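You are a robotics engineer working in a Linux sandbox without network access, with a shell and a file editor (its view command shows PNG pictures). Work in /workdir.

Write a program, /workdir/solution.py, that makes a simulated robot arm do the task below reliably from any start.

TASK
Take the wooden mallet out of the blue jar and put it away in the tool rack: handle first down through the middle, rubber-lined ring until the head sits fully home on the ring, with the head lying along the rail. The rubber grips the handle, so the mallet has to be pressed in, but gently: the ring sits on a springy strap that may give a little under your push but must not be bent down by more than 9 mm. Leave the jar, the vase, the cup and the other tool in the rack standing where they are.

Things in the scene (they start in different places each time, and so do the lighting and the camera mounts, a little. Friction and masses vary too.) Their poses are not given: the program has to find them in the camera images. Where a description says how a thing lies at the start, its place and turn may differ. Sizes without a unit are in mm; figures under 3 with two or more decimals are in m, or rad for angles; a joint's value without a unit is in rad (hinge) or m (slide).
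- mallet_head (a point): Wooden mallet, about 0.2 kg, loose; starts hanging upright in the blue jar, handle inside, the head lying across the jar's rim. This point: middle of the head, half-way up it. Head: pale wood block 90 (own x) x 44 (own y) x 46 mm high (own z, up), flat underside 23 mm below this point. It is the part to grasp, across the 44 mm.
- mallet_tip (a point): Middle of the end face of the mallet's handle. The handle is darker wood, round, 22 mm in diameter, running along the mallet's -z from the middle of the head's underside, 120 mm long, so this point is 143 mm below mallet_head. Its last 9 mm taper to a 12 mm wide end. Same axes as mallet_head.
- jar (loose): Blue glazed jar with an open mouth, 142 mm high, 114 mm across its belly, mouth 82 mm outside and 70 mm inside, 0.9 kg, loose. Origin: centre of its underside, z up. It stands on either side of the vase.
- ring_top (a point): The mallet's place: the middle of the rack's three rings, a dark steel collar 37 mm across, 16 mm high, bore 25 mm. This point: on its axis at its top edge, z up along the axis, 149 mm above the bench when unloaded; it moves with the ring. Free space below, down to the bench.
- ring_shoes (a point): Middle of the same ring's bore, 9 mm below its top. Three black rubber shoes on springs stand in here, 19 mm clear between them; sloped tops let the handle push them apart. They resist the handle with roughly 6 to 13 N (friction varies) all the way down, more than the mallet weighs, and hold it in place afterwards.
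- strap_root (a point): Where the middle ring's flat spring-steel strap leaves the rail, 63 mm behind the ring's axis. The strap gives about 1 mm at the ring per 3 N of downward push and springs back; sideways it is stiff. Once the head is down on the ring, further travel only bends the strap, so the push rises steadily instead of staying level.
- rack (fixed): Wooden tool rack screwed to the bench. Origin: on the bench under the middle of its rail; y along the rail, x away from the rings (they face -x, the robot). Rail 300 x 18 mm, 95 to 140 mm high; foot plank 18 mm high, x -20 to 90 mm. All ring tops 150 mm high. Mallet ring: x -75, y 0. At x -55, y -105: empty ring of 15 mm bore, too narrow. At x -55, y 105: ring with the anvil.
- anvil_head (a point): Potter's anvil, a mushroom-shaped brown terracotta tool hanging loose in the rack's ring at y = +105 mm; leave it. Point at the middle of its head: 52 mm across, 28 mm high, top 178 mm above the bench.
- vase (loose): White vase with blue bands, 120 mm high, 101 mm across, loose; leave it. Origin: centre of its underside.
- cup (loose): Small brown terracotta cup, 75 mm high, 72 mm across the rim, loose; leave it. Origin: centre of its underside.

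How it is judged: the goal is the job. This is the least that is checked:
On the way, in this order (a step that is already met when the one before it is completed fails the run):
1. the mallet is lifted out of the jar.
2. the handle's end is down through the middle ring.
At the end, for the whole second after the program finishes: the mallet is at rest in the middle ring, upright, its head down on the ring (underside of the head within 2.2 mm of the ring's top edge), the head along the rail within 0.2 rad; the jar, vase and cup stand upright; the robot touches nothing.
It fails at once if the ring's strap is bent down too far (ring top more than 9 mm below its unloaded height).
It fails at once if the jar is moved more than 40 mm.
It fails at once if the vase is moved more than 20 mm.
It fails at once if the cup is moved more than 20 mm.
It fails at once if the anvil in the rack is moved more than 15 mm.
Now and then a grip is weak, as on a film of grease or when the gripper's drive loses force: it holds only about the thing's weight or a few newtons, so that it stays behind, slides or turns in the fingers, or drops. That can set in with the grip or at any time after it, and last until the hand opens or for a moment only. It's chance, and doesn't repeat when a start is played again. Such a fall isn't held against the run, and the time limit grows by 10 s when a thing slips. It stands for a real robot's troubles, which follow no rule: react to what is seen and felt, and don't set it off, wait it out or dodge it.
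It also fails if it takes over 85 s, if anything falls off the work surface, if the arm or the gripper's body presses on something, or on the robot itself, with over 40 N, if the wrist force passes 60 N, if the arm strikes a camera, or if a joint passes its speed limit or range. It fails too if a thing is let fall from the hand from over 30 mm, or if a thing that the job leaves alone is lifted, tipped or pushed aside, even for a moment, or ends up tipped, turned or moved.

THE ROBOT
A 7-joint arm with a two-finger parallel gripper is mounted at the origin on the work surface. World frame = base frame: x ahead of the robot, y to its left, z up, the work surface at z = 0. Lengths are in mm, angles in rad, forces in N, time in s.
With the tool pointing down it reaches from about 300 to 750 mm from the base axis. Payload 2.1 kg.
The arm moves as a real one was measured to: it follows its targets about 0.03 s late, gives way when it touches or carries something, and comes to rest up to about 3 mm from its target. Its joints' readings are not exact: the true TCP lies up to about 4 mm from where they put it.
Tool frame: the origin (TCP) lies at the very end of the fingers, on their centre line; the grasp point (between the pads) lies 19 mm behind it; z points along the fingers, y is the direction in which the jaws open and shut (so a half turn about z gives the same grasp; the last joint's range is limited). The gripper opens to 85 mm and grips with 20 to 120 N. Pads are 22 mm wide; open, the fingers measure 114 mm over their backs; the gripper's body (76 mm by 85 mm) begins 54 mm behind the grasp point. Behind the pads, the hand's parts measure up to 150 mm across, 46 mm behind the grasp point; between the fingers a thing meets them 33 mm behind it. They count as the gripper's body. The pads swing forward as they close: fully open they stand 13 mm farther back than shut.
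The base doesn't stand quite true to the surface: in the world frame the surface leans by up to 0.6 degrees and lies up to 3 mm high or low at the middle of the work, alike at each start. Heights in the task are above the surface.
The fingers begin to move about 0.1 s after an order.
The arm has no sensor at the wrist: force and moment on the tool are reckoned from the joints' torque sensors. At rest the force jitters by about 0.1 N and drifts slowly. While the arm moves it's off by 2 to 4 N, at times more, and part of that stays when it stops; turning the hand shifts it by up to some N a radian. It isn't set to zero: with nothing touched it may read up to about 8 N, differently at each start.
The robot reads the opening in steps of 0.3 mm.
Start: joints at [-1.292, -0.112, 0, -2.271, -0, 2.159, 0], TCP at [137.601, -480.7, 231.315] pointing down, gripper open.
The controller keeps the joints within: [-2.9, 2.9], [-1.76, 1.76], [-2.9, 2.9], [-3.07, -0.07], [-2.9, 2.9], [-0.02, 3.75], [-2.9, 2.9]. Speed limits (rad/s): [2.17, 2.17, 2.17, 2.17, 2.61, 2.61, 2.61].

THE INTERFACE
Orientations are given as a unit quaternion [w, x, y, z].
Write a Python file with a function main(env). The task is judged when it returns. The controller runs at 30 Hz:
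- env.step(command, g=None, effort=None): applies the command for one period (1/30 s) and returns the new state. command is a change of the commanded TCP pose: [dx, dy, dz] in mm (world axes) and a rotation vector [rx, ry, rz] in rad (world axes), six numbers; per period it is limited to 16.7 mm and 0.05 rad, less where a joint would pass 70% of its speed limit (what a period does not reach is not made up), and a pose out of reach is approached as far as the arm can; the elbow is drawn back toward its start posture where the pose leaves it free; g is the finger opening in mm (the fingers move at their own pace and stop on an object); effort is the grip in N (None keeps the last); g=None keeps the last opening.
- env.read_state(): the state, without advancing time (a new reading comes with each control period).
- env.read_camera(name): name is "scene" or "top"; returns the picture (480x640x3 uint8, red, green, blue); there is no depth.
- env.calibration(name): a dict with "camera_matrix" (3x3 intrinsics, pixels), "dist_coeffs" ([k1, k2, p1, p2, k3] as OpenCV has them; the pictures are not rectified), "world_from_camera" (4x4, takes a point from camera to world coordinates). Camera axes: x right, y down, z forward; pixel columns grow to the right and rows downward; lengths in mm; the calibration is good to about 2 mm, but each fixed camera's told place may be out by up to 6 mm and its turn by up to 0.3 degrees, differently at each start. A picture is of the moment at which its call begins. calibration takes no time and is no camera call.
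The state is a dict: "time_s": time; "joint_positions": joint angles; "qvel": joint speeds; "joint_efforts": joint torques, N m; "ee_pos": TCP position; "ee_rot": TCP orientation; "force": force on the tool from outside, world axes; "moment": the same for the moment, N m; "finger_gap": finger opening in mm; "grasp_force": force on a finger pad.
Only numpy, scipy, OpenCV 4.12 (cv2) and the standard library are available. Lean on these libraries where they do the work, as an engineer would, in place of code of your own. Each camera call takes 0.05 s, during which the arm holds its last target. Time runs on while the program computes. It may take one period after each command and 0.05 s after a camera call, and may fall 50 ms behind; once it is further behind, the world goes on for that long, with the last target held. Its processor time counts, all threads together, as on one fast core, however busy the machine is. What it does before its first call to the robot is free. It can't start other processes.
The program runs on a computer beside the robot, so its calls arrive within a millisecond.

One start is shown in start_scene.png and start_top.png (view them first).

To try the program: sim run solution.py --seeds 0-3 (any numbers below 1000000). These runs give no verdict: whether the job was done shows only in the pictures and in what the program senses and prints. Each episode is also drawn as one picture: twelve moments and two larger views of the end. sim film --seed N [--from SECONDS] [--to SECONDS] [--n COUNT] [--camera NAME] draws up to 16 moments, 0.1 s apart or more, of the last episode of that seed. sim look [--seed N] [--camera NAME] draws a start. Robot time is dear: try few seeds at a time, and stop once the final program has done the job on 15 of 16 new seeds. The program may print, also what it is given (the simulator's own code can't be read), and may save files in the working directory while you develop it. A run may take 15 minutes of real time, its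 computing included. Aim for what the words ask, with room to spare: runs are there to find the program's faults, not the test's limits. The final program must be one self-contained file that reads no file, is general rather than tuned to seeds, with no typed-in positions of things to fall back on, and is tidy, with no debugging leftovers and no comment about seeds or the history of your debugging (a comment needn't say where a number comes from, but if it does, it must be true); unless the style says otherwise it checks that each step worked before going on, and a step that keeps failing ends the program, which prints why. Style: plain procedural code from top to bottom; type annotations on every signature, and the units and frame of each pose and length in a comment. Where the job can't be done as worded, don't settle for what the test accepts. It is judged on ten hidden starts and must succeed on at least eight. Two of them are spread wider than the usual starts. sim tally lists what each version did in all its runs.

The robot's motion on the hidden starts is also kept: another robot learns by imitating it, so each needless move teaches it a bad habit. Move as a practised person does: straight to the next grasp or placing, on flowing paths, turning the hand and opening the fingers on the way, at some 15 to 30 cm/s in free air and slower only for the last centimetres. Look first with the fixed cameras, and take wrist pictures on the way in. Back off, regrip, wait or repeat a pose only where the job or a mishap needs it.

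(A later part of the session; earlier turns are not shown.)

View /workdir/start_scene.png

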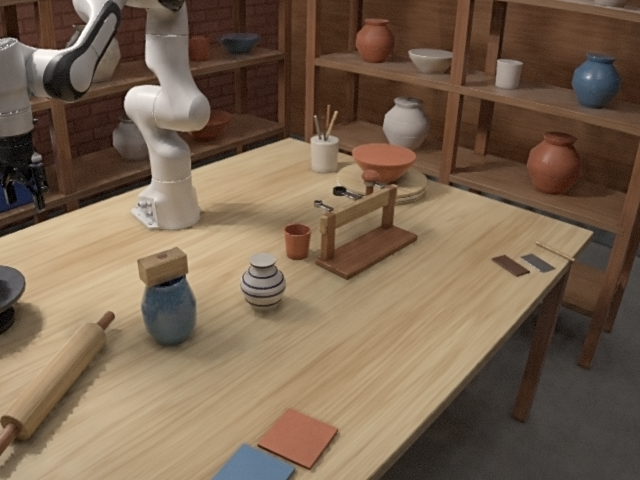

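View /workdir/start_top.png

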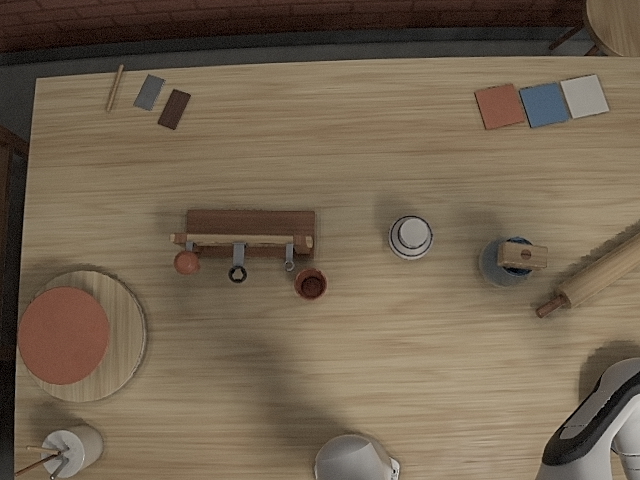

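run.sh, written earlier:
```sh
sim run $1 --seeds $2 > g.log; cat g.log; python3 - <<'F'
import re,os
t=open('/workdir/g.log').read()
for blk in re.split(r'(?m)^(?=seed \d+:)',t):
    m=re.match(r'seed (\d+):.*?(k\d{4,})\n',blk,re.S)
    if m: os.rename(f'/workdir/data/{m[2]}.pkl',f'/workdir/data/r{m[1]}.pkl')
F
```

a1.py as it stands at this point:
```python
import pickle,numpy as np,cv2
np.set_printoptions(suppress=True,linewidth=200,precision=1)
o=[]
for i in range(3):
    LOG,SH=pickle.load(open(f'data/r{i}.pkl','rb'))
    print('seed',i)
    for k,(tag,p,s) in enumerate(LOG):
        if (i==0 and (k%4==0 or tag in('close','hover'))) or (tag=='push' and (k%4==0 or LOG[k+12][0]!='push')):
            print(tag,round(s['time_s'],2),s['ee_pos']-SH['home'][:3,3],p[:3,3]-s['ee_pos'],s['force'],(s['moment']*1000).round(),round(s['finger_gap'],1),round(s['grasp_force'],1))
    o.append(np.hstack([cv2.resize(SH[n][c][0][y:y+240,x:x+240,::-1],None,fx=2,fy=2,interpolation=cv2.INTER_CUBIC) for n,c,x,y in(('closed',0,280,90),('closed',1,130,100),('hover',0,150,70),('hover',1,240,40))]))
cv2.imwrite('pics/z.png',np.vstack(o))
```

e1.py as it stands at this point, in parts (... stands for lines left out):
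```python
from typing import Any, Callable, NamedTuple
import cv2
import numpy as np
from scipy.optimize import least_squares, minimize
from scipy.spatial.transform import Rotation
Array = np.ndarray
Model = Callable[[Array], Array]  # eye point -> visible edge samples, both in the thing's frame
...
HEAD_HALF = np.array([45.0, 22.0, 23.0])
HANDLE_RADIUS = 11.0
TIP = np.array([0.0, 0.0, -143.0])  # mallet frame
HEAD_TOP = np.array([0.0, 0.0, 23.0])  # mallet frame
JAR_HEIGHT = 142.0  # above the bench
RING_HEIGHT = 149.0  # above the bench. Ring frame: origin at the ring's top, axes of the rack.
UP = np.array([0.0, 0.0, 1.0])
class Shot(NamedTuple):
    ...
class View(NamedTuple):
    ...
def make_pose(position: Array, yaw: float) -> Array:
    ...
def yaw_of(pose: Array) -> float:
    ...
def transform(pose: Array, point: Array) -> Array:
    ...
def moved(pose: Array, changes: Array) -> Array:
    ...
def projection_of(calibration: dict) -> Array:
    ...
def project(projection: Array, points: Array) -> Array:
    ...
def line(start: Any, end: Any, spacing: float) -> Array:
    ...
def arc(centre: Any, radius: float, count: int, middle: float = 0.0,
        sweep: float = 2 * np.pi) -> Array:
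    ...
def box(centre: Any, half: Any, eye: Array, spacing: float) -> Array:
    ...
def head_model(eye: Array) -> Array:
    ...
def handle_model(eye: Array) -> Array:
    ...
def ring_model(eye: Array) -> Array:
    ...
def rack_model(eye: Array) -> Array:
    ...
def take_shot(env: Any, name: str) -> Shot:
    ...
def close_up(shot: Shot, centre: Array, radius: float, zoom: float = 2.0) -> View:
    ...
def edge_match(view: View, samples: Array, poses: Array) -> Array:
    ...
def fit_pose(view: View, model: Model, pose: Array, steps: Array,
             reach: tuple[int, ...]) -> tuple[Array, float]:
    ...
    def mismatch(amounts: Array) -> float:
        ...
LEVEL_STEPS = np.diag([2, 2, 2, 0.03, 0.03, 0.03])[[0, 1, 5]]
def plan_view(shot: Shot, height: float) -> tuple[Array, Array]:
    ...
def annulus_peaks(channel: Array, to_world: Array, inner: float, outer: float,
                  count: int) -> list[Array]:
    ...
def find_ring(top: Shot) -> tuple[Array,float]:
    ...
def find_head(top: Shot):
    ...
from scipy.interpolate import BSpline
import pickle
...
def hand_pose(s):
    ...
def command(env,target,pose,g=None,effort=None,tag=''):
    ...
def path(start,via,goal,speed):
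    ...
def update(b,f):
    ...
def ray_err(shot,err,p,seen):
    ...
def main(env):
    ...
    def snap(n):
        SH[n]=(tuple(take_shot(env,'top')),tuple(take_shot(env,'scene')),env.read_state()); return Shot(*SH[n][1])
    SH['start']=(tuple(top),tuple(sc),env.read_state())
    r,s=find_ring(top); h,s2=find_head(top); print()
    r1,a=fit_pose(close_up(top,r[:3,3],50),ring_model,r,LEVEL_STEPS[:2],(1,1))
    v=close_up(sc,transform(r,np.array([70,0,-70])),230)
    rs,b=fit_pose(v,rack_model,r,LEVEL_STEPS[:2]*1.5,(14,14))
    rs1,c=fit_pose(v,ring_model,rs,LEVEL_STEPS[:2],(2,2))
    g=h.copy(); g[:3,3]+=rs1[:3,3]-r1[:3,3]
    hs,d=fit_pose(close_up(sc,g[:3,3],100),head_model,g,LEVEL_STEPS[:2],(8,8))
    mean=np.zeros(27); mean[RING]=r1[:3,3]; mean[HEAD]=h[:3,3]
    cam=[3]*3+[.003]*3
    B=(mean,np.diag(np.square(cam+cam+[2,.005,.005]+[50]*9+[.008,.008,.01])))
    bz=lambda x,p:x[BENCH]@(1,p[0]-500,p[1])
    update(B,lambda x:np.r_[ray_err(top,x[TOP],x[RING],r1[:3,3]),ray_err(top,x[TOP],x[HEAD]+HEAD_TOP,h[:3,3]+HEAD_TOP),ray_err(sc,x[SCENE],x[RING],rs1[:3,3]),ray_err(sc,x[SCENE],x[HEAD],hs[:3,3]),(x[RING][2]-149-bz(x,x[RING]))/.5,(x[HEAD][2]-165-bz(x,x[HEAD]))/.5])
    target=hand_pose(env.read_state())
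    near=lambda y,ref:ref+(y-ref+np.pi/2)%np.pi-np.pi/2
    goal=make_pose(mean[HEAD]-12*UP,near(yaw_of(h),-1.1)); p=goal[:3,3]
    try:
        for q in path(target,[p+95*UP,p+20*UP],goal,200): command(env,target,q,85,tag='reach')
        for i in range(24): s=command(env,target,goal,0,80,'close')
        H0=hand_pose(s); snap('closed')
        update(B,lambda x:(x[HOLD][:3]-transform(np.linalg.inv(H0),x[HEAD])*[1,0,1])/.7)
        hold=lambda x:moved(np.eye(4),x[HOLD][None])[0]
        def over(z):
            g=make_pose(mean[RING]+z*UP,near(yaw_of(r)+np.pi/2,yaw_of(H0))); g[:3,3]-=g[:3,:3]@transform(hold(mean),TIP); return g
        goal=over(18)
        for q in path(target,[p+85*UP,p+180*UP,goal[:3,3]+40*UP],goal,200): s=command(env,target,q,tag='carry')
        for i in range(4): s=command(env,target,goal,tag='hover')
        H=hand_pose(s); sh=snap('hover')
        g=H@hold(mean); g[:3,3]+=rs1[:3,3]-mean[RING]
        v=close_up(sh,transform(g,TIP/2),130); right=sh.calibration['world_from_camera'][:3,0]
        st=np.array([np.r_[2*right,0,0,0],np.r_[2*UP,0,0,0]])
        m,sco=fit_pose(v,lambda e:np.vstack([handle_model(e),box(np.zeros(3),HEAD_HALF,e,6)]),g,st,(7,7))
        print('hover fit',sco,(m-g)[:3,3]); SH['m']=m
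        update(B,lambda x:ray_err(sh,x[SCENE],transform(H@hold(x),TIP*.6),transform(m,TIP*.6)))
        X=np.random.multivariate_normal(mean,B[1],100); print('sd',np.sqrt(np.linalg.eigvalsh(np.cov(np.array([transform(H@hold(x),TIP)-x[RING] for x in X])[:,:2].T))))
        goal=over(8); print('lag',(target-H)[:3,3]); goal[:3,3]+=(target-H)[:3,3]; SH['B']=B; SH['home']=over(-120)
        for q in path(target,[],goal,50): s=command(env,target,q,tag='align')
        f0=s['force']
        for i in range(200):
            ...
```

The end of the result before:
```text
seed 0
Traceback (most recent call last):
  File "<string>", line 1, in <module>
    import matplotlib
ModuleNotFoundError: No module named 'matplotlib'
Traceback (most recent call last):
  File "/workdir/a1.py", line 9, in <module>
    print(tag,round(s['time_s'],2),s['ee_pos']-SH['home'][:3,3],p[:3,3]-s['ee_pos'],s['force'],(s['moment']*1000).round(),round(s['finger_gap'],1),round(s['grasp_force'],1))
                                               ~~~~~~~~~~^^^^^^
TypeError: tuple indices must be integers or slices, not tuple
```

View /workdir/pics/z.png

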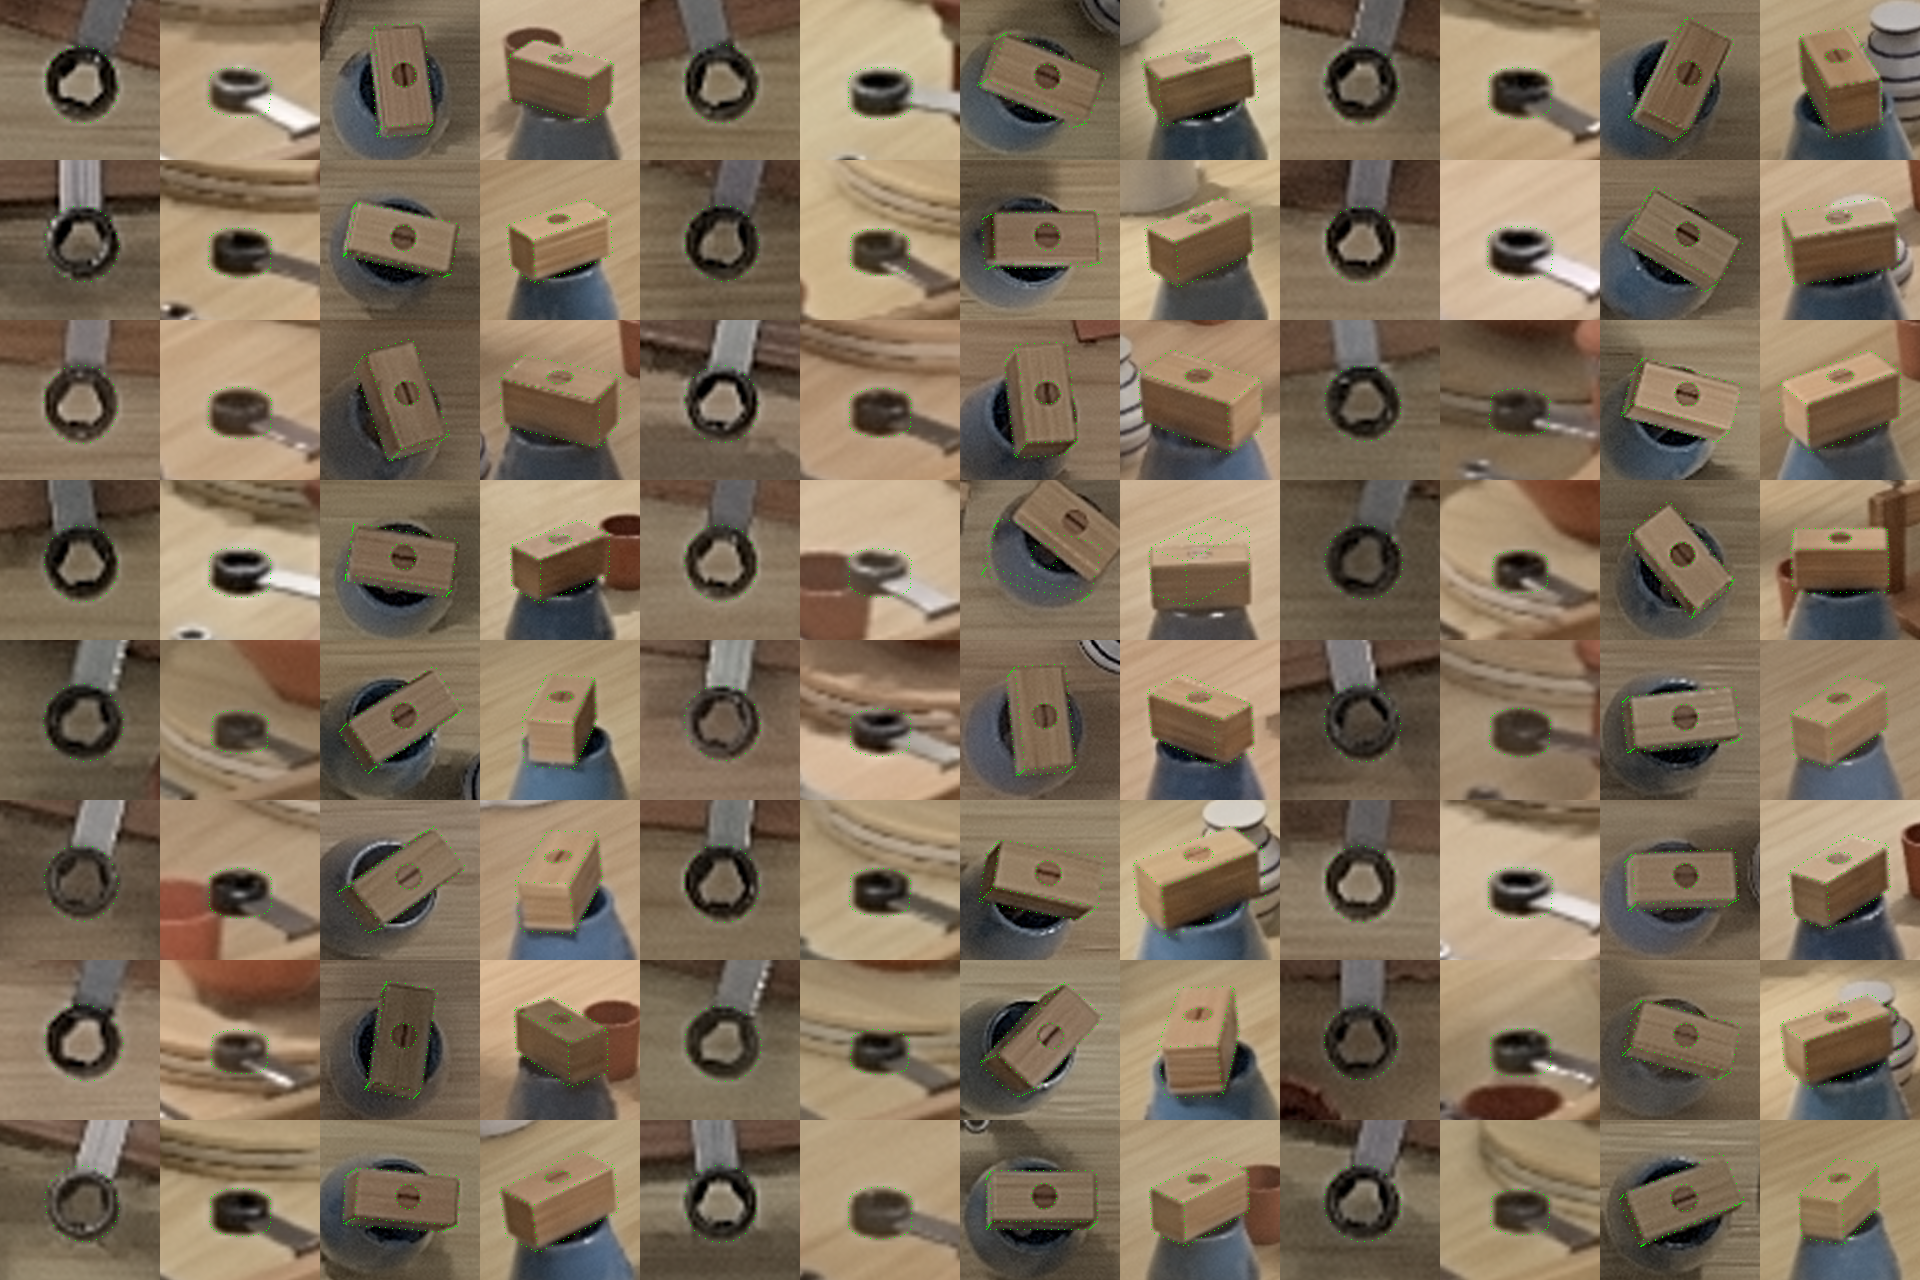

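```bash
cd /workdir; sed -i "s/SH\['home'\]\[:3,3\]/(SH['B'][0][15:18]+[0,0,11])/" a1.py; sed -i 's#pics/z.png#pics/z2.png#' a1.py; python3 a1.py
```

View /workdir/pics/z2.png

```text
seed 0
reach 0.67 [-477.9 -626.    70.3] [0.2 0.1 0. ] [ 1.3  1.2 -2.2] [ 194. -131.   56.] 85.5 0.0
reach 0.8 [-476.  -625.3   70.3] [1.9 2.8 0.2] [-0.   1.3 -2.2] [245.  74.  81.] 84.8 0.0
reach 0.93 [-468.4 -619.1   70.2] [2.2 4.  0.6] [-0.4 -0.  -3.2] [  6. 195.  11.] 84.8 0.0
reach 1.07 [-457.  -608.1   71.2] [2.8 4.2 0. ] [-0.7  0.2 -2.5] [ 14. 229.   9.] 84.8 0.0
reach 1.2 [-442.2 -594.2   71.8] [ 3.5  4.8 -0. ] [-0.7  1.  -3.1] [158. 249.  60.] 84.8 0.0
reach 1.33 [-423.7 -577.3   72.3] [3.8 5.3 0.1] [-2.2  0.4 -2.5] [ 48. 466.  50.] 84.8 0.0
reach 1.47 [-402.4 -557.6   73.2] [ 4.1  5.7 -0. ] [-2.3  0.4 -2.5] [ 18. 484.  61.] 84.8 0.0
reach 1.6 [-378.8 -535.7   73.8] [4.4 6.1 0.1] [-2.6  1.4 -3.5] [153. 582. 102.] 84.8 0.0
reach 1.73 [-353.1 -512.    74.3] [4.5 6.4 0.2] [-2.7  0.3 -3.2] [-36. 597.  81.] 84.8 0.0
reach 1.87 [-326.  -486.5   74.8] [4.7 6.4 0.2] [-4.5  1.  -3.7] [ 53. 915. 165.] 84.8 0.0
reach 2.0 [-297.9 -459.7   75.1] [5.2 6.1 0.4] [-5.2 -0.  -3.8] [-147. 1040.  175.] 84.8 0.0
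reach 2.13 [-270.1 -431.4   75.6] [6.6 5.1 0.1] [-5.   0.1 -3.7] [-157.  984.  164.] 84.8 0.0
reach 2.27 [-240.7 -403.7   76.1] [ 6.8  5.  -0.5] [-6.8 -1.  -2.3] [-311. 1255.  223.] 84.8 0.0
reach 2.4 [-211.3 -376.2   75.1] [6.8 4.9 0.1] [-6.1 -1.1 -3.5] [-375. 1145.  226.] 84.8 0.0
reach 2.53 [-182.1 -348.3   74.8] [ 6.5  3.9 -0.2] [-7.  -1.7 -2. ] [-455. 1252.  259.] 84.8 0.0
reach 2.67 [-154.2 -322.    73.7] [ 6.7  3.7 -0.4] [-6.8 -1.5 -2.9] [-465. 1230.  286.] 84.8 0.0
reach 2.8 [-127.4 -297.4   71.7] [ 6.4  3.8 -0.3] [-6.6 -3.3 -2.8] [-781. 1209.  267.] 84.8 0.0
reach 2.93 [-101.8 -273.9   69. ] [ 5.7  3.5 -0.4] [-5.7 -1.9 -2.4] [-535. 1031.  248.] 84.8 0.0
reach 3.07 [ -78.7 -252.6   65.1] [ 5.2  3.2 -0.7] [-5.1 -3.  -2.7] [-757.  946.  221.] 84.8 0.0
reach 3.2 [ -58.9 -233.9   58.8] [ 4.6  2.4 -2.5] [-6.8 -2.8 -1.7] [-696. 1219.  320.] 84.8 0.0
reach 3.33 [ -49.7 -223.9   42.1] [-1.  -4.3 -7.2] [-4.8  0.5 -0.3] [-202.  950.  286.] 84.8 0.0
reach 3.47 [ -52.1 -230.1   17.6] [ 1.4  2.  -1.7] [-7.6 -1.6 -1.7] [-334. 1297.  320.] 84.8 0.0
reach 3.6 [ -51.6 -229.     3.9] [ 0.9  0.8 -1.7] [-6.4 -2.6 -2.6] [-655. 1134.  290.] 84.8 0.0
reach 3.73 [ -51.4 -227.6   -4.2] [ 0.7 -0.5 -1.5] [-5.8 -1.4 -2.8] [-492. 1040.  272.] 84.8 0.0
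close 3.87 [ -51.4 -229.2   -8.1] [0.7 1.1 0.6] [-6.3 -2.5 -2.2] [-587. 1117.  277.] 84.8 0.0
close 3.9 [ -51.3 -229.4   -8.2] [0.7 1.2 0.6] [-6.1 -2.5 -1.5] [-567. 1065.  271.] 84.8 0.0
close 3.93 [ -51.3 -229.3   -8.1] [0.6 1.2 0.6] [-6.5 -2.1 -1.7] [-515. 1149.  291.] 84.8 0.0
close 3.97 [ -51.2 -229.2   -8. ] [0.5 1.1 0.5] [-6.5 -2.1 -1.9] [-524. 1158.  282.] 81.5 0.0
close 4.0 [ -51.2 -229.1   -8. ] [0.5 0.9 0.5] [-6.7 -1.7 -1.6] [-475. 1173.  296.] 77.4 0.0
close 4.03 [ -51.2 -229.    -8. ] [0.5 0.9 0.4] [-6.5 -1.5 -1.6] [-449. 1150.  291.] 72.7 0.0
close 4.07 [ -51.2 -229.    -8. ] [0.5 0.9 0.4] [-6.6 -1.4 -1.5] [-423. 1160.  296.] 68.3 0.0
close 4.1 [ -51.2 -229.1   -8. ] [0.5 1.  0.5] [-6.5 -1.6 -1.7] [-446. 1146.  296.] 63.5 0.0
close 4.13 [ -51.2 -229.2   -8.1] [0.6 1.1 0.5] [-6.2 -1.8 -1.6] [-473. 1110.  279.] 58.5 0.0
close 4.17 [ -51.3 -229.4   -8.1] [0.6 1.2 0.6] [-6.4 -1.4 -1.8] [-407. 1121.  285.] 53.7 0.0
close 4.2 [ -51.2 -229.3   -8.1] [0.5 1.1 0.5] [-6.1 -1.  -1.7] [-308. 1053.  288.] 48.7 0.0
close 4.23 [ -51.1 -229.1   -7.9] [0.4 1.  0.4] [-13.6  -0.8  27.4] [ -59. 2819.  606.] 43.6 45.6
close 4.27 [ -50.4 -229.3   -6.6] [-0.2  1.2 -0.9] [-5.  -1.9 -3.2] [-517.  887.  252.] 43.3 80.6
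close 4.3 [ -50.4 -229.4   -6.3] [-0.3  1.2 -1.2] [-5.8 -1.9 -4.2] [-587. 1043.  244.] 43.3 80.7
close 4.33 [ -50.6 -229.4   -6.7] [-0.   1.2 -0.8] [-6.  -1.8 -5. ] [-546. 1078.  269.] 43.3 80.7
close 4.37 [ -51.2 -229.4   -7.4] [ 0.5  1.2 -0.1] [-6.4 -2.3 -5.6] [-649. 1151.  284.] 43.3 80.7
close 4.4 [ -51.2 -229.4   -7.5] [ 0.5  1.2 -0. ] [-5.7 -2.5 -4.5] [-696.  973.  271.] 43.3 80.7
close 4.43 [ -51.2 -229.4   -7.6] [0.5 1.3 0. ] [-6.  -2.  -2.2] [-520. 1185.  284.] 43.3 81.2
close 4.47 [ -51.2 -229.4   -7.6] [0.5 1.2 0. ] [-6.7 -2.3 -1.3] [-597. 1265.  270.] 43.3 81.0
close 4.5 [ -51.2 -229.4   -7.6] [0.5 1.2 0. ] [-6.7 -2.2 -2. ] [-568. 1275.  260.] 43.3 81.0
close 4.53 [ -51.2 -229.4   -7.6] [0.5 1.2 0. ] [-6.6 -2.2 -2.1] [-551. 1244.  266.] 43.3 81.0
close 4.57 [ -51.2 -229.4   -7.6] [0.5 1.2 0. ] [-6.5 -2.3 -2. ] [-561. 1229.  265.] 43.3 81.0
close 4.6 [ -51.2 -229.4   -7.6] [0.5 1.2 0. ] [-6.4 -2.2 -2. ] [-569. 1209.  273.] 43.3 81.0
close 4.63 [ -51.2 -229.4   -7.6] [0.5 1.2 0. ] [-6.5 -2.2 -2.1] [-574. 1198.  278.] 43.3 81.0
carry 4.77 [ -51.2 -229.4   -7.5] [0.5 1.2 0.3] [-6.2 -2.2 -2.8] [-557. 1119.  252.] 43.3 81.0
carry 4.9 [ -50.7 -229.5   -5.9] [0.  1.3 6.3] [-6.5 -2.1 -7.5] [-629. 1178.  273.] 43.3 80.7
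carry 5.03 [ -50.1 -229.6    8.5] [-0.6  1.4  8.5] [-5.4 -2.8 -6.6] [-726.  975.  239.] 43.3 80.8
carry 5.17 [ -50.3 -229.6   33.9] [-0.4  1.4  7.2] [-6.9 -4.2 -5.2] [-924. 1196.  310.] 43.3 80.7
carry 5.3 [ -50.4 -229.5   62.6] [-0.3  1.4  8.9] [-5.4 -3.1 -7.9] [-846.  915.  261.] 43.3 80.7
carry 5.43 [ -50.2 -229.7   96.5] [-0.5  1.5  9.8] [-5.9 -6.5 -7.1] [-1422.   977.   335.] 43.3 80.7
carry 5.57 [ -50.3 -228.6  134.8] [0.7 5.8 8.7] [-6.8 -8.5 -6.1] [-1657.  1051.   378.] 43.3 80.7
carry 5.7 [ -45.7 -204.5  165.2] [ 3.2 14.  -0.4] [ -5.9 -11.7  -3.5] [-2141.   842.   415.] 43.3 80.7
carry 5.83 [ -37.6 -155.6  171.8] [3.3 3.7 0.9] [-5.4 -6.2 -4.8] [-1344.   801.   448.] 43.3 80.7
carry 5.97 [ -28.7 -119.6  172.3] [2.7 5.9 3. ] [-5.6 -9.8 -4.5] [-1865.   850.   516.] 43.3 80.7
carry 6.1 [-20.9 -85.  173.7] [2.6 7.2 1.2] [-5.2 -9.4 -4.8] [-1828.   724.   500.] 43.3 80.7
carry 6.23 [-14.4 -50.1 171.1] [3.  4.2 0.5] [-5.1 -9.8 -4.7] [-1916.   681.   575.] 43.3 80.7
carry 6.37 [ -8.7 -24.3 164.4] [ 2.8  4.2 -0.1] [-3.8 -9.7 -3.8] [-1859.   492.   529.] 43.3 80.7
carry 6.5 [ -4.9  -5.6 153.8] [ 2.4  1.5 -1.6] [-5.1 -9.2 -2.9] [-1801.   743.   569.] 43.3 80.7
carry 6.63 [ -2.5   1.3 140.8] [ 1.  -1.1  0.2] [-4.7 -7.5 -4. ] [-1492.   689.   496.] 43.3 80.8
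hover 6.77 [ -1.4  -1.6 134.6] [-0.1  2.1  3.4] [-5.3 -8.4 -5.5] [-1615.   741.   453.] 43.3 80.8
hover 6.8 [ -1.2  -2.  134.7] [-0.3  2.4  3.3] [-5.4 -8.1 -4.9] [-1561.   785.   460.] 43.3 80.8
hover 6.83 [ -1.2  -2.1 135.2] [-0.3  2.5  2.8] [-5.4 -8.2 -5.4] [-1598.   730.   459.] 43.3 80.8
hover 6.87 [ -1.2  -1.9 135.8] [-0.3  2.3  2.3] [-5.6 -7.6 -5.3] [-1498.   762.   445.] 43.3 80.8
align 7.0 [ -1.4  -0.5 136.9] [-0.   0.9  0.8] [-5.4 -7.9 -5. ] [-1608.   749.   494.] 43.3 80.8
align 7.13 [ -2.1  -1.9 134.6] [ 1.   2.3 -1.3] [-5.2 -8.  -3.1] [-1513.   769.   455.] 43.3 80.8
align 7.27 [ -1.6  -1.5 129. ] [0.8 2.  1.1] [-4.  -8.1 -4.4] [-1558.   534.   442.] 43.3 80.8
push 7.4 [ -1.3  -1.2 126.6] [0.5 1.7 0.7] [-4.1 -9.5 -3.8] [-1799.   559.   495.] 43.3 80.8
push 7.53 [ -1.4  -1.5 124.5] [ 0.6  1.9 -0.1] [-3.2 -8.9 -3.6] [-1701.   426.   442.] 43.3 80.8
push 7.67 [ -1.6  -1.5 121.4] [0.8 1.9 0.3] [-3.3 -8.2 -4. ] [-1564.   404.   415.] 43.3 80.8
push 7.8 [ -1.6  -1.1 119. ] [ 0.8  1.6 -0.1] [-3.6 -7.7 -3. ] [-1386.   539.   431.] 43.3 80.9
push 7.93 [ -1.7  -0.5 117.3] [ 0.9  1.  -1.2] [-3.5 -7.6 -1.6] [-1281.   577.   437.] 43.3 81.1
push 8.07 [ -1.9   0.3 115.2] [ 1.1  0.1 -1.9] [-4.2 -7.2  0.1] [-1043.   748.   459.] 43.3 81.3
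push 8.2 [ -1.9   1.1 113. ] [ 1.2 -0.6 -2.5] [-4.7 -6.8  1.5] [-839.  908.  467.] 43.3 81.5
push 8.3 [ -2.    1.5 111.5] [ 1.2 -1.  -3.2] [-5.6 -6.7  3.1] [-748. 1127.  505.] 43.3 81.7
push 8.33 [ -2.    1.6 111.1] [ 1.2 -1.1 -3.4] [-5.7 -7.   4. ] [-740. 1179.  511.] 43.3 81.7
push 8.37 [ -2.    1.7 110.6] [ 1.3 -1.2 -3.7] [-5.6 -7.   3.8] [-727. 1144.  524.] 43.3 81.8
push 8.4 [ -2.1   1.8 110.1] [ 1.3 -1.3 -3.9] [-6.2 -6.3  3.2] [-493. 1236.  506.] 43.3 81.6
push 8.43 [ -2.2   2.  109.5] [ 1.4 -1.5 -3.9] [-6.1 -6.7  3.7] [-656. 1180.  527.] 43.3 81.6
push 8.47 [ -2.2   2.  108.6] [ 1.4 -1.5 -4.6] [-5.9 -6.6  5. ] [-633. 1288.  522.] 43.3 81.9
push 8.5 [ -2.3   2.  107.7] [ 1.5 -1.5 -5.2] [-5.8 -6.1  5.8] [-589. 1286.  473.] 43.3 82.0
push 8.53 [ -2.4   2.  106.9] [ 1.6 -1.5 -5.8] [-6.  -5.9  7. ] [-527. 1404.  470.] 43.3 82.2
push 8.57 [ -2.4   2.  106. ] [ 1.6 -1.5 -6.5] [-6.6 -6.   8.7] [-566. 1580.  481.] 43.3 82.4
push 8.6 [ -2.4   1.9 105.3] [ 1.7 -1.4 -7.2] [-6.8 -6.6  9.3] [-681. 1631.  501.] 43.3 82.5
push 8.63 [ -2.5   1.9 104.6] [ 1.7 -1.4 -8. ] [-7.4 -6.6 10.5] [-698. 1779.  506.] 43.3 82.7
push 8.67 [ -2.5   1.9 103.9] [ 1.7 -1.4 -8.8] [-7.7 -6.5 11.7] [-679. 1836.  507.] 43.3 82.8
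open 8.83 [-2.   1.3 99.8] [ 1.2 -0.9 -4.7] [-6.3 -6.   5.8] [-572. 1328.  475.] 43.3 82.1
open 8.97 [-1.9 -0.2 95.9] [ 1.1  0.7 -0.9] [-5.3 -9.4 -1.5] [-1767.   787.   519.] 56.1 0.0
open 9.1 [-1.  -1.5 94.3] [0.2 2.  0.7] [-5.9 -9.6 -1.9] [-1821.   860.   538.] 75.0 0.0
open 9.23 [-1.1 -0.7 94.6] [0.4 1.2 0.5] [-5.7 -9.4 -1.6] [-1798.   833.   540.] 84.8 0.0
open 9.37 [-1.  -1.3 94.5] [0.2 1.7 0.6] [-4.8 -9.  -1.9] [-1718.   693.   492.] 84.8 0.0
up 9.5 [-0.7 -1.3 95. ] [-0.1  1.8  3.9] [-5.  -9.  -4.2] [-1755.   688.   488.] 84.8 0.0
up 9.63 [  1.   -1.  110.8] [-1.8  1.5 11.9] [-4.8 -8.8 -6.9] [-1759.   614.   486.] 84.8 0.0
up 9.77 [ -0.3  -1.2 147. ] [-0.5  1.7  4.2] [-5.5 -9.1 -2.1] [-1777.   753.   502.] 84.8 0.0
up 9.9 [ -1.9  -1.3 169.2] [ 1.1  1.8 -4.2] [-4.9 -9.4 -0.2] [-1806.   671.   493.] 84.8 0.0
seed 1
push 6.79 [ -0.9   0.4 128.1] [0.7 0.5 1.4] [ 0.4 -1.4 -2.5] [-65. -15.  37.] 43.3 81.1
push 6.92 [ -0.6   0.2 126.6] [0.4 0.7 0.1] [ 0.9 -0.9 -1.6] [-62. -39.  74.] 43.3 81.1
push 7.06 [ -1.    0.2 124.3] [ 0.8  0.7 -0.4] [ 1.3 -1.8 -1.6] [-91. -33. 122.] 43.3 81.1
push 7.19 [ -1.    0.3 120.9] [0.8 0.6 0.2] [ 0.1 -2.  -1.9] [-77. -12.  13.] 43.3 81.1
push 7.33 [ -0.9   0.2 118.2] [0.7 0.7 0.1] [-0.4 -1.9 -1.3] [-137.    4.  -34.] 43.3 81.1
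push 7.46 [ -1.    0.3 115.6] [ 0.8  0.7 -0.1] [-1.  -1.9 -1.6] [-90.  30. -80.] 43.3 81.1
push 7.59 [ -0.8   0.3 112.8] [ 0.6  0.6 -0.1] [-0.1 -1.5 -0.8] [-88. -86. -24.] 43.3 81.2
push 7.72 [ -0.2   0.4 110.8] [ 0.   0.5 -0.9] [ 1.  -1.6  0.4] [ -75. -236.   35.] 43.3 81.3
push 7.79 [ -0.    0.5 109.7] [-0.2  0.5 -1.2] [ 1.2 -1.6  1.2] [-125. -201.   63.] 43.3 81.5
push 7.83 [ -0.    0.4 109.2] [-0.2  0.5 -1.4] [ 0.7 -1.6  2.1] [-114. -174.   20.] 43.3 81.4
push 7.86 [ -0.    0.4 108.8] [-0.2  0.5 -1.7] [ 0.7 -1.7  2.7] [-100. -103.   29.] 43.3 81.4
push 7.89 [ -0.    0.4 108.5] [-0.2  0.5 -2.1] [ 0.8 -1.8  3.1] [-80. -68.  50.] 43.3 81.5
push 7.92 [ -0.1   0.4 108.2] [-0.1  0.5 -2.5] [ 0.3 -1.9  3.8] [-86.  -2.  30.] 43.3 81.5
push 7.96 [ -0.1   0.4 107.9] [-0.1  0.5 -3.7] [ 0.8 -2.2  5. ] [-136.    1.   68.] 43.3 81.6
push 7.99 [ -0.2   0.4 107.4] [-0.   0.5 -4.7] [ 0.9 -2.2  6.7] [-193.   84.   93.] 43.3 81.8
push 8.03 [ -0.2   0.4 106.7] [-0.   0.5 -5.5] [ 0.4 -2.3  7.8] [-170.  197.   86.] 43.3 82.0
push 8.06 [ -0.2   0.4 105.9] [ 0.   0.5 -6.2] [-0.6 -1.8  9.9] [-179.  365.   37.] 43.3 82.4
push 8.09 [ -0.3   0.4 105.1] [ 0.1  0.5 -6.9] [-0.9 -1.8 11.9] [-210.  533.   41.] 43.3 82.7
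push 8.12 [ -0.3   0.4 104.4] [ 0.1  0.6 -7.7] [-1.  -1.8 13.4] [-203.  636.   51.] 43.3 82.9
push 8.16 [ -0.3   0.4 103.8] [ 0.1  0.6 -8.6] [-1.  -1.4 14.8] [-216.  727.   75.] 43.3 83.1
seed 2
push 7.58 [ -0.3   0.3 125.9] [0.2 1.  0.1] [-1.2 -1.  -2.9] [  42. -192.  108.] 43.3 80.7
push 7.72 [ -0.5   0.1 124.1] [ 0.4  1.2 -0.9] [-0.7 -1.4 -3.4] [  24. -195.  110.] 43.3 80.7
push 7.85 [ -0.5   0.2 120.6] [ 0.4  1.1 -0.2] [-1.  -0.7 -3.4] [  40. -183.   83.] 43.3 80.7
push 7.98 [ -0.4   0.1 117.9] [ 0.3  1.2 -0.2] [-0.5 -1.9 -2.7] [  81. -134.  161.] 43.3 80.7
push 8.12 [ -0.5   0.  115.3] [ 0.4  1.3 -0.5] [-0.5 -0.9 -2. ] [ 61. -88.  84.] 43.3 80.7
push 8.25 [ -0.5   0.4 113.3] [ 0.4  0.8 -1.2] [-1.5 -0.3 -0.4] [347.  70. 105.] 43.3 80.7
push 8.38 [ -0.6   0.9 111.6] [ 0.5  0.4 -2.4] [-1.4 -0.1  1.2] [552. 183. 109.] 43.3 80.9
push 8.48 [ -0.6   1.3 110.1] [ 0.5 -0.1 -3. ] [-0.7 -0.2  2.5] [678. 330. 111.] 43.3 81.1
push 8.52 [ -0.6   1.4 109.6] [ 0.5 -0.2 -3.2] [-1.1 -0.2  2.7] [732. 315. 139.] 43.3 81.1
push 8.55 [ -0.6   1.6 109.2] [ 0.5 -0.3 -3.5] [-1.5 -0.3  2.9] [750. 315. 167.] 43.3 81.2
push 8.58 [ -0.6   1.7 108.8] [ 0.5 -0.4 -3.8] [-1.8 -0.2  3.3] [728. 360. 140.] 43.3 81.3
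push 8.62 [ -0.6   1.7 108.5] [ 0.6 -0.4 -4.2] [-2.  -0.5  4.5] [764. 436. 178.] 43.3 81.4
push 8.65 [ -0.7   1.7 108.1] [ 0.6 -0.4 -5.3] [-1.8 -0.5  5.9] [760. 517. 168.] 43.3 81.4
push 8.68 [ -0.7   1.7 107.6] [ 0.6 -0.4 -6.3] [-2.1 -0.2  7. ] [762. 581. 150.] 43.3 81.6
push 8.72 [ -0.8   1.8 106.9] [ 0.8 -0.5 -7.1] [-2.6 -0.4  7. ] [794. 611. 174.] 43.3 81.5
push 8.75 [ -1.    1.8 105.9] [ 0.9 -0.5 -7.5] [-2.5 -0.4  7.8] [765. 788. 162.] 43.3 81.7
push 8.78 [ -1.2   1.8 104.6] [ 1.1 -0.5 -7.8] [-2.6 -0.5  8.8] [737. 881. 161.] 43.3 81.8
push 8.82 [ -1.3   1.8 103.4] [ 1.2 -0.5 -8.1] [-2.8 -0.8 11.1] [ 763. 1092.  161.] 43.3 82.1
push 8.85 [ -1.3   1.8 102.4] [ 1.2 -0.6 -8.6] [-3.3  0.  13.3] [ 764. 1303.  126.] 43.3 82.2
```

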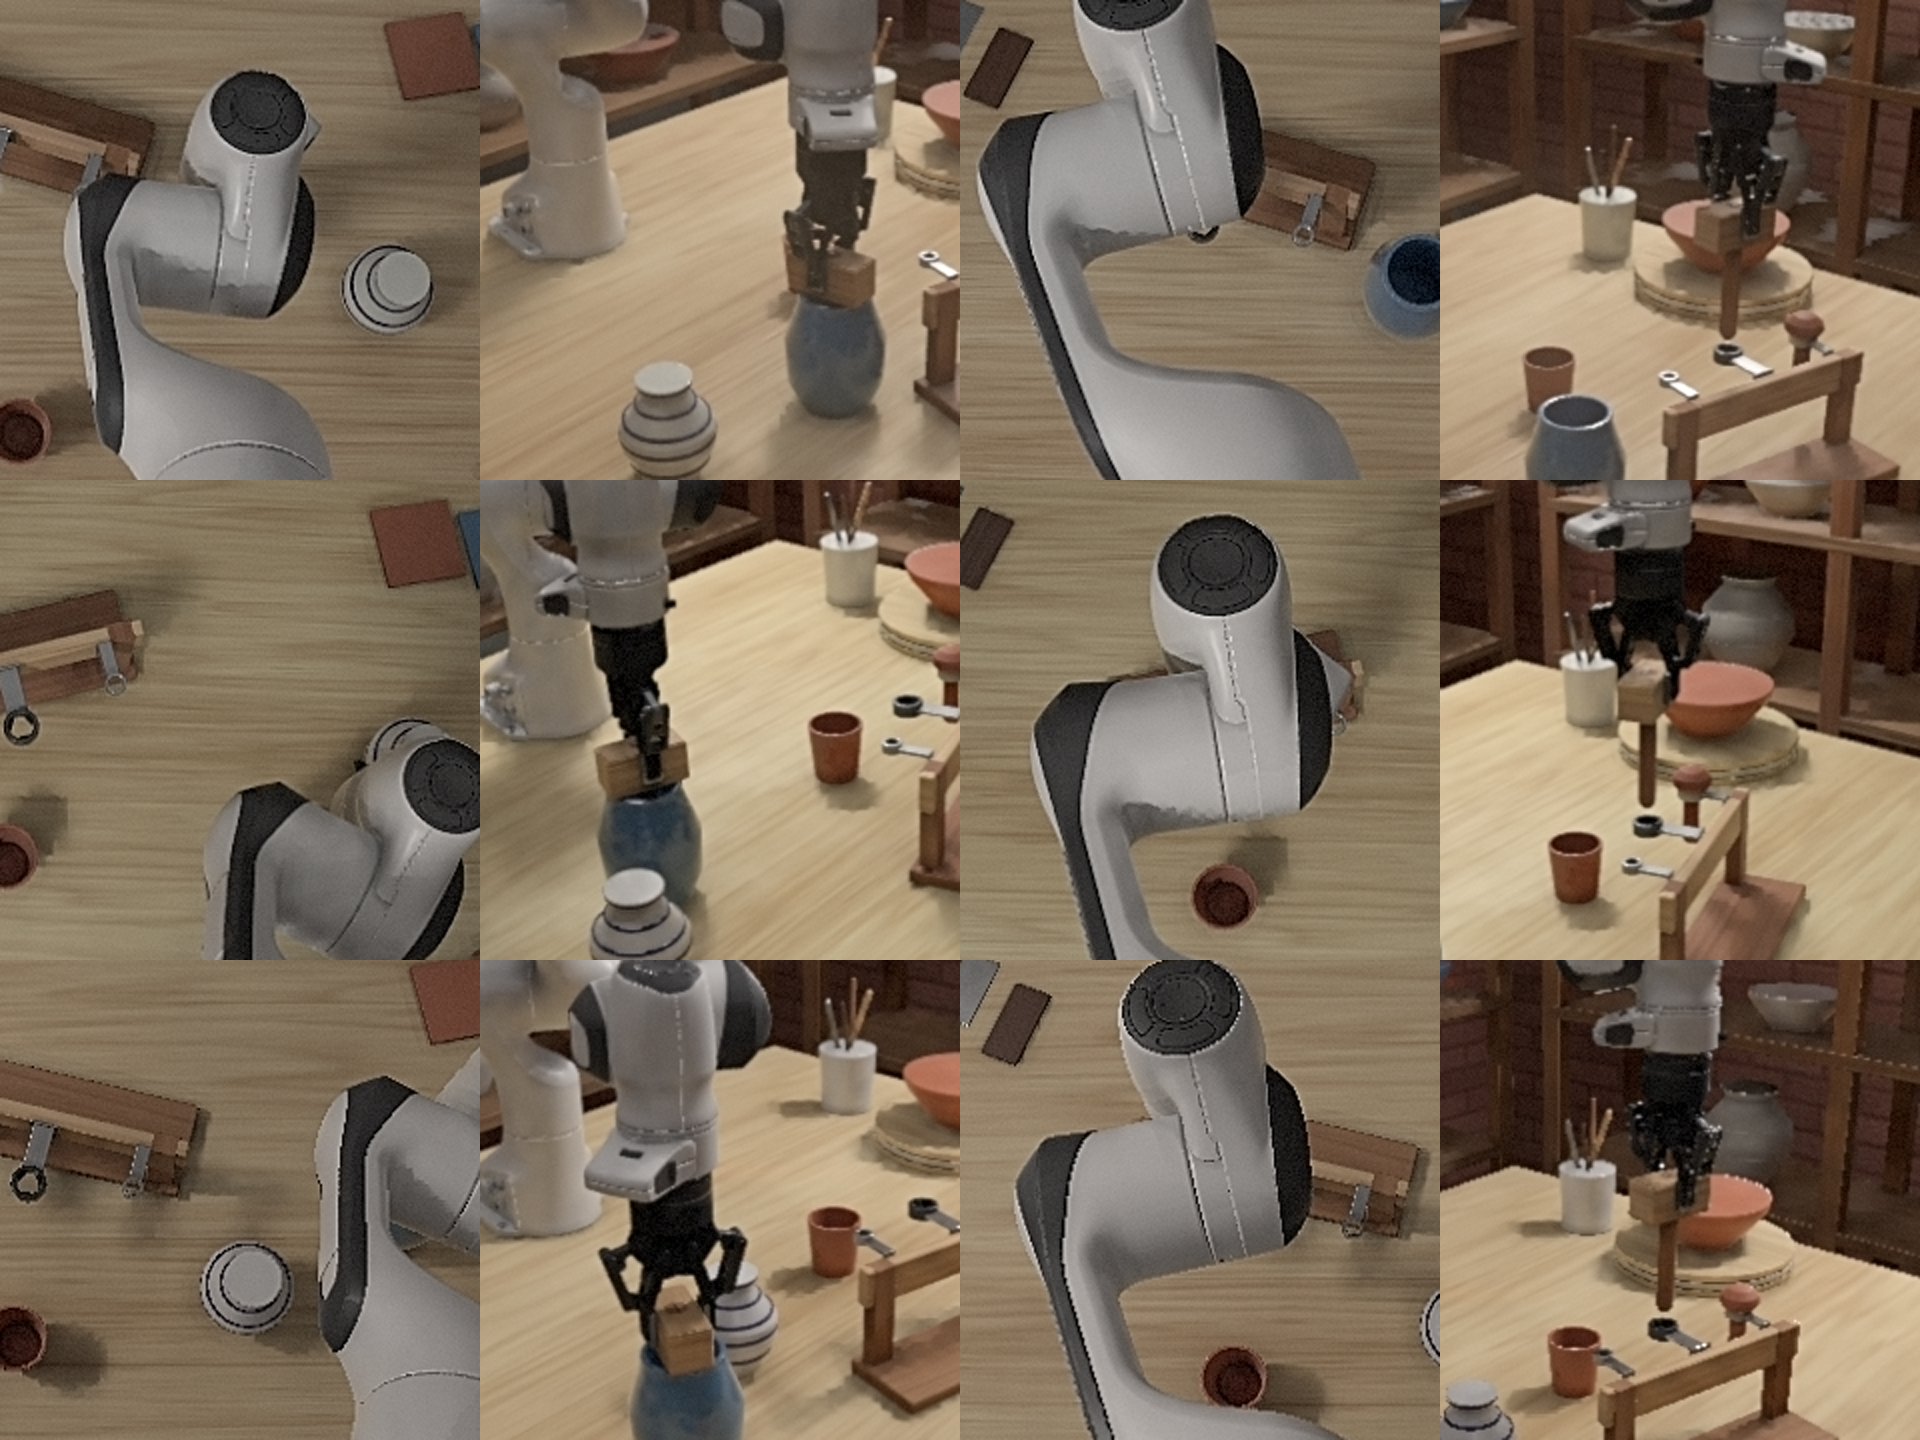

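```bash
cd /workdir; python3 - <<'E'
s=open('e1.py').read()
s=s.replace("SH['home']","SH['hm']").replace("for i in range(200):","for i in range(300):").replace("0.7 if i<35 or s['ee_pos'][2]<SH['hm'][2,3]+8 else 1.5","0.6 if not 8<s['ee_pos'][2]-SH['hm'][2,3]<85 else 2").replace("f[2]>16","f[2]>20").replace("SH['hm'][2,3]-9","SH['hm'][2,3]-11")
s=s.replace("for i in range(24): s=command(env,target,goal,0,80,'close')","for i in range(20): s=command(env,target,goal,0,20 if i<14 else 80,'close')")
open('e1.py','w').write(s)
E
sh run.sh e1.py 1-4 | grep -v cost; cat > a2.py <<'E'
import pickle,numpy as np,cv2,sys
o=[]
for i in sys.argv[1:]:
    LOG,SH=pickle.load(open(f'data/r{i}.pkl','rb'))
    P=[(p,s) for t,p,s in LOG if t=='push']
    print(i,[round(s['force'][2],1) for t,p,s in LOG if t=='close'])
    F=np.array([s['force'] for p,s in P]);F-=F[3:9].mean(0); X=np.array([s['ee_pos'] for p,s in P])-SH['hm'][:3,3]
    im=np.full((350,1400,3),255,np.uint8)
    for z in range(-10,131,10): cv2.line(im,((130-z)*10,0),((130-z)*10,350),(220,)*3); cv2.putText(im,str(z),((130-z)*10,345),0,.4,0)
    for f in range(-10,25,5): cv2.line(im,(0,250-f*10),(1400,250-f*10),(220,)*3); cv2.putText(im,str(f),(0,250-f*10),0,.4,0)
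    for y,c in((F[:,0],(0,0,255)),(F[:,1],(0,160,0)),(F[:,2],(255,0,0)),(X[:,0],(180,180,255)),(X[:,1],(150,230,150))): cv2.polylines(im,[np.c_[(130-X[:,2])*10,250-y*10].astype(np.int32)],0,c)
    o.append(im)
cv2.imwrite('pics/f.png',np.vstack(o))
E
python3 a2.py 1 2 3 4
```

View /workdir/pics/f.png

```text
seed 1: ran (14.3 s, 0.5 s of it while the program computed)
  peaks (forces smoothed over 0.04 s; joint_speed as a share of its limit): {'wrist_N': 19.61, 'joint_speed': 0.42}
  printed:
      ring [0.33 0.1  0.1  0.08 0.08]  head [0.21 0.21 0.22] [-11.   5.]  head [0.23 0.39 0.39] [-6. -4.]
    hover fit 0.42837750911712646 [-0.3229265  -0.25280621  0.78526732]
    sd [1.24043422 2.15760609]
    lag [-0.0155114   0.94002638  2.04356142]
    k2933050
seed 2: ran (14.91 s, 0.51 s of it while the program computed)
  peaks (forces smoothed over 0.04 s; joint_speed as a share of its limit): {'wrist_N': 20.03, 'joint_speed': 0.54}
  printed:
      ring [0.38 0.1  0.06 0.12 0.08]  head [0.21 0.42 0.48] [ 3. -1.]  head [0.2  0.21 0.25] [-20.   7.]
    hover fit 0.3629036545753479 [0.98176909 0.77912437 1.83901185]
    sd [1.25008395 2.36951455]
    lag [-0.20307973  1.20637016  1.53878808]
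    k2911245
seed 3: ran (14.42 s, 0.46 s of it while the program computed)
  peaks (forces smoothed over 0.04 s; joint_speed as a share of its limit): {'wrist_N': 18.66, 'joint_speed': 0.34}
  printed:
      ring [0.34 0.13 0.11 0.11 0.09]  head [0.2  0.21 0.26] [-23.  22.]  head [0.33 0.53 0.53] [-5. -3.]
    hover fit 0.3425420820713043 [ 0.20128165  0.16382013 -0.88122946]
    sd [1.29963721 2.18600069]
    lag [-0.5381137   1.23134588  1.90715398]
    k3205422
seed 4: ran (14.32 s, 0.45 s of it while the program computed)
  peaks (forces smoothed over 0.04 s; joint_speed as a share of its limit): {'wrist_N': 19.03, 'joint_speed': 0.32}
  printed:
      ring [0.31 0.1  0.11 0.12 0.07]  head [0.25 0.45 0.45] [-4. -7.]  head [0.22 0.23 0.23] [ -9. -23.]
    hover fit 0.5040253400802612 [-4.57381786 -4.01463336  1.46467001]
    sd [1.23124602 2.13286526]
    lag [0.01336104 1.04696942 1.39920606]
    k3087599
seed 1 drawn, picture: /workdir/pics/film_46_1.png
seed 2 drawn, picture: /workdir/pics/film_46_2.png
seed 3 drawn, picture: /workdir/pics/film_46_3.png
seed 4 drawn, picture: /workdir/pics/film_46_4.png
4 run
1 [np.float64(-0.3), np.float64(0.1), np.float64(0.2), np.float64(0.3), np.float64(0.5), np.float64(0.2), np.float64(0.0), np.float64(-0.1), np.float64(-0.0), np.float64(-0.1), np.float64(1.0), np.float64(12.4), np.float64(-1.7), np.float64(-0.1), np.float64(-0.6), np.float64(-1.9), np.float64(-1.0), np.float64(0.1), np.float64(-0.2), np.float64(-0.5)]
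2 [np.float64(-1.0), np.float64(-0.6), np.float64(-0.7), np.float64(-1.0), np.float64(-1.2), np.float64(-0.9), np.float64(-1.0), np.float64(-1.0), np.float64(-0.8), np.float64(-0.7), np.float64(-0.6), np.float64(7.9), np.float64(-2.2), np.float64(-2.6), np.float64(-1.7), np.float64(-0.2), np.float64(0.3), np.float64(-0.3), np.float64(-0.3), np.float64(-0.1)]
3 [np.float64(0.7), np.float64(0.8), np.float64(0.9), np.float64(0.7), np.float64(0.6), np.float64(0.3), np.float64(0.3), np.float64(0.3), np.float64(0.4), np.float64(0.3), np.float64(0.3), np.float64(16.8), np.float64(-2.1), np.float64(-0.2), np.float64(-1.2), np.float64(-1.8), np.float64(-1.0), np.float64(0.8), np.float64(0.7), np.float64(0.6)]
4 [np.float64(0.1), np.float64(0.4), np.float64(0.8), np.float64(0.7), np.float64(0.6), np.float64(0.7), np.float64(0.3), np.float64(0.3), np.float64(0.4), np.float64(0.9), np.float64(0.9), np.float64(16.4), np.float64(-0.7), np.float64(-0.0), np.float64(-0.6), np.float64(-1.4), np.float64(-0.9), np.float64(-0.2), np.float64(-0.3), np.float64(-0.2)]
```

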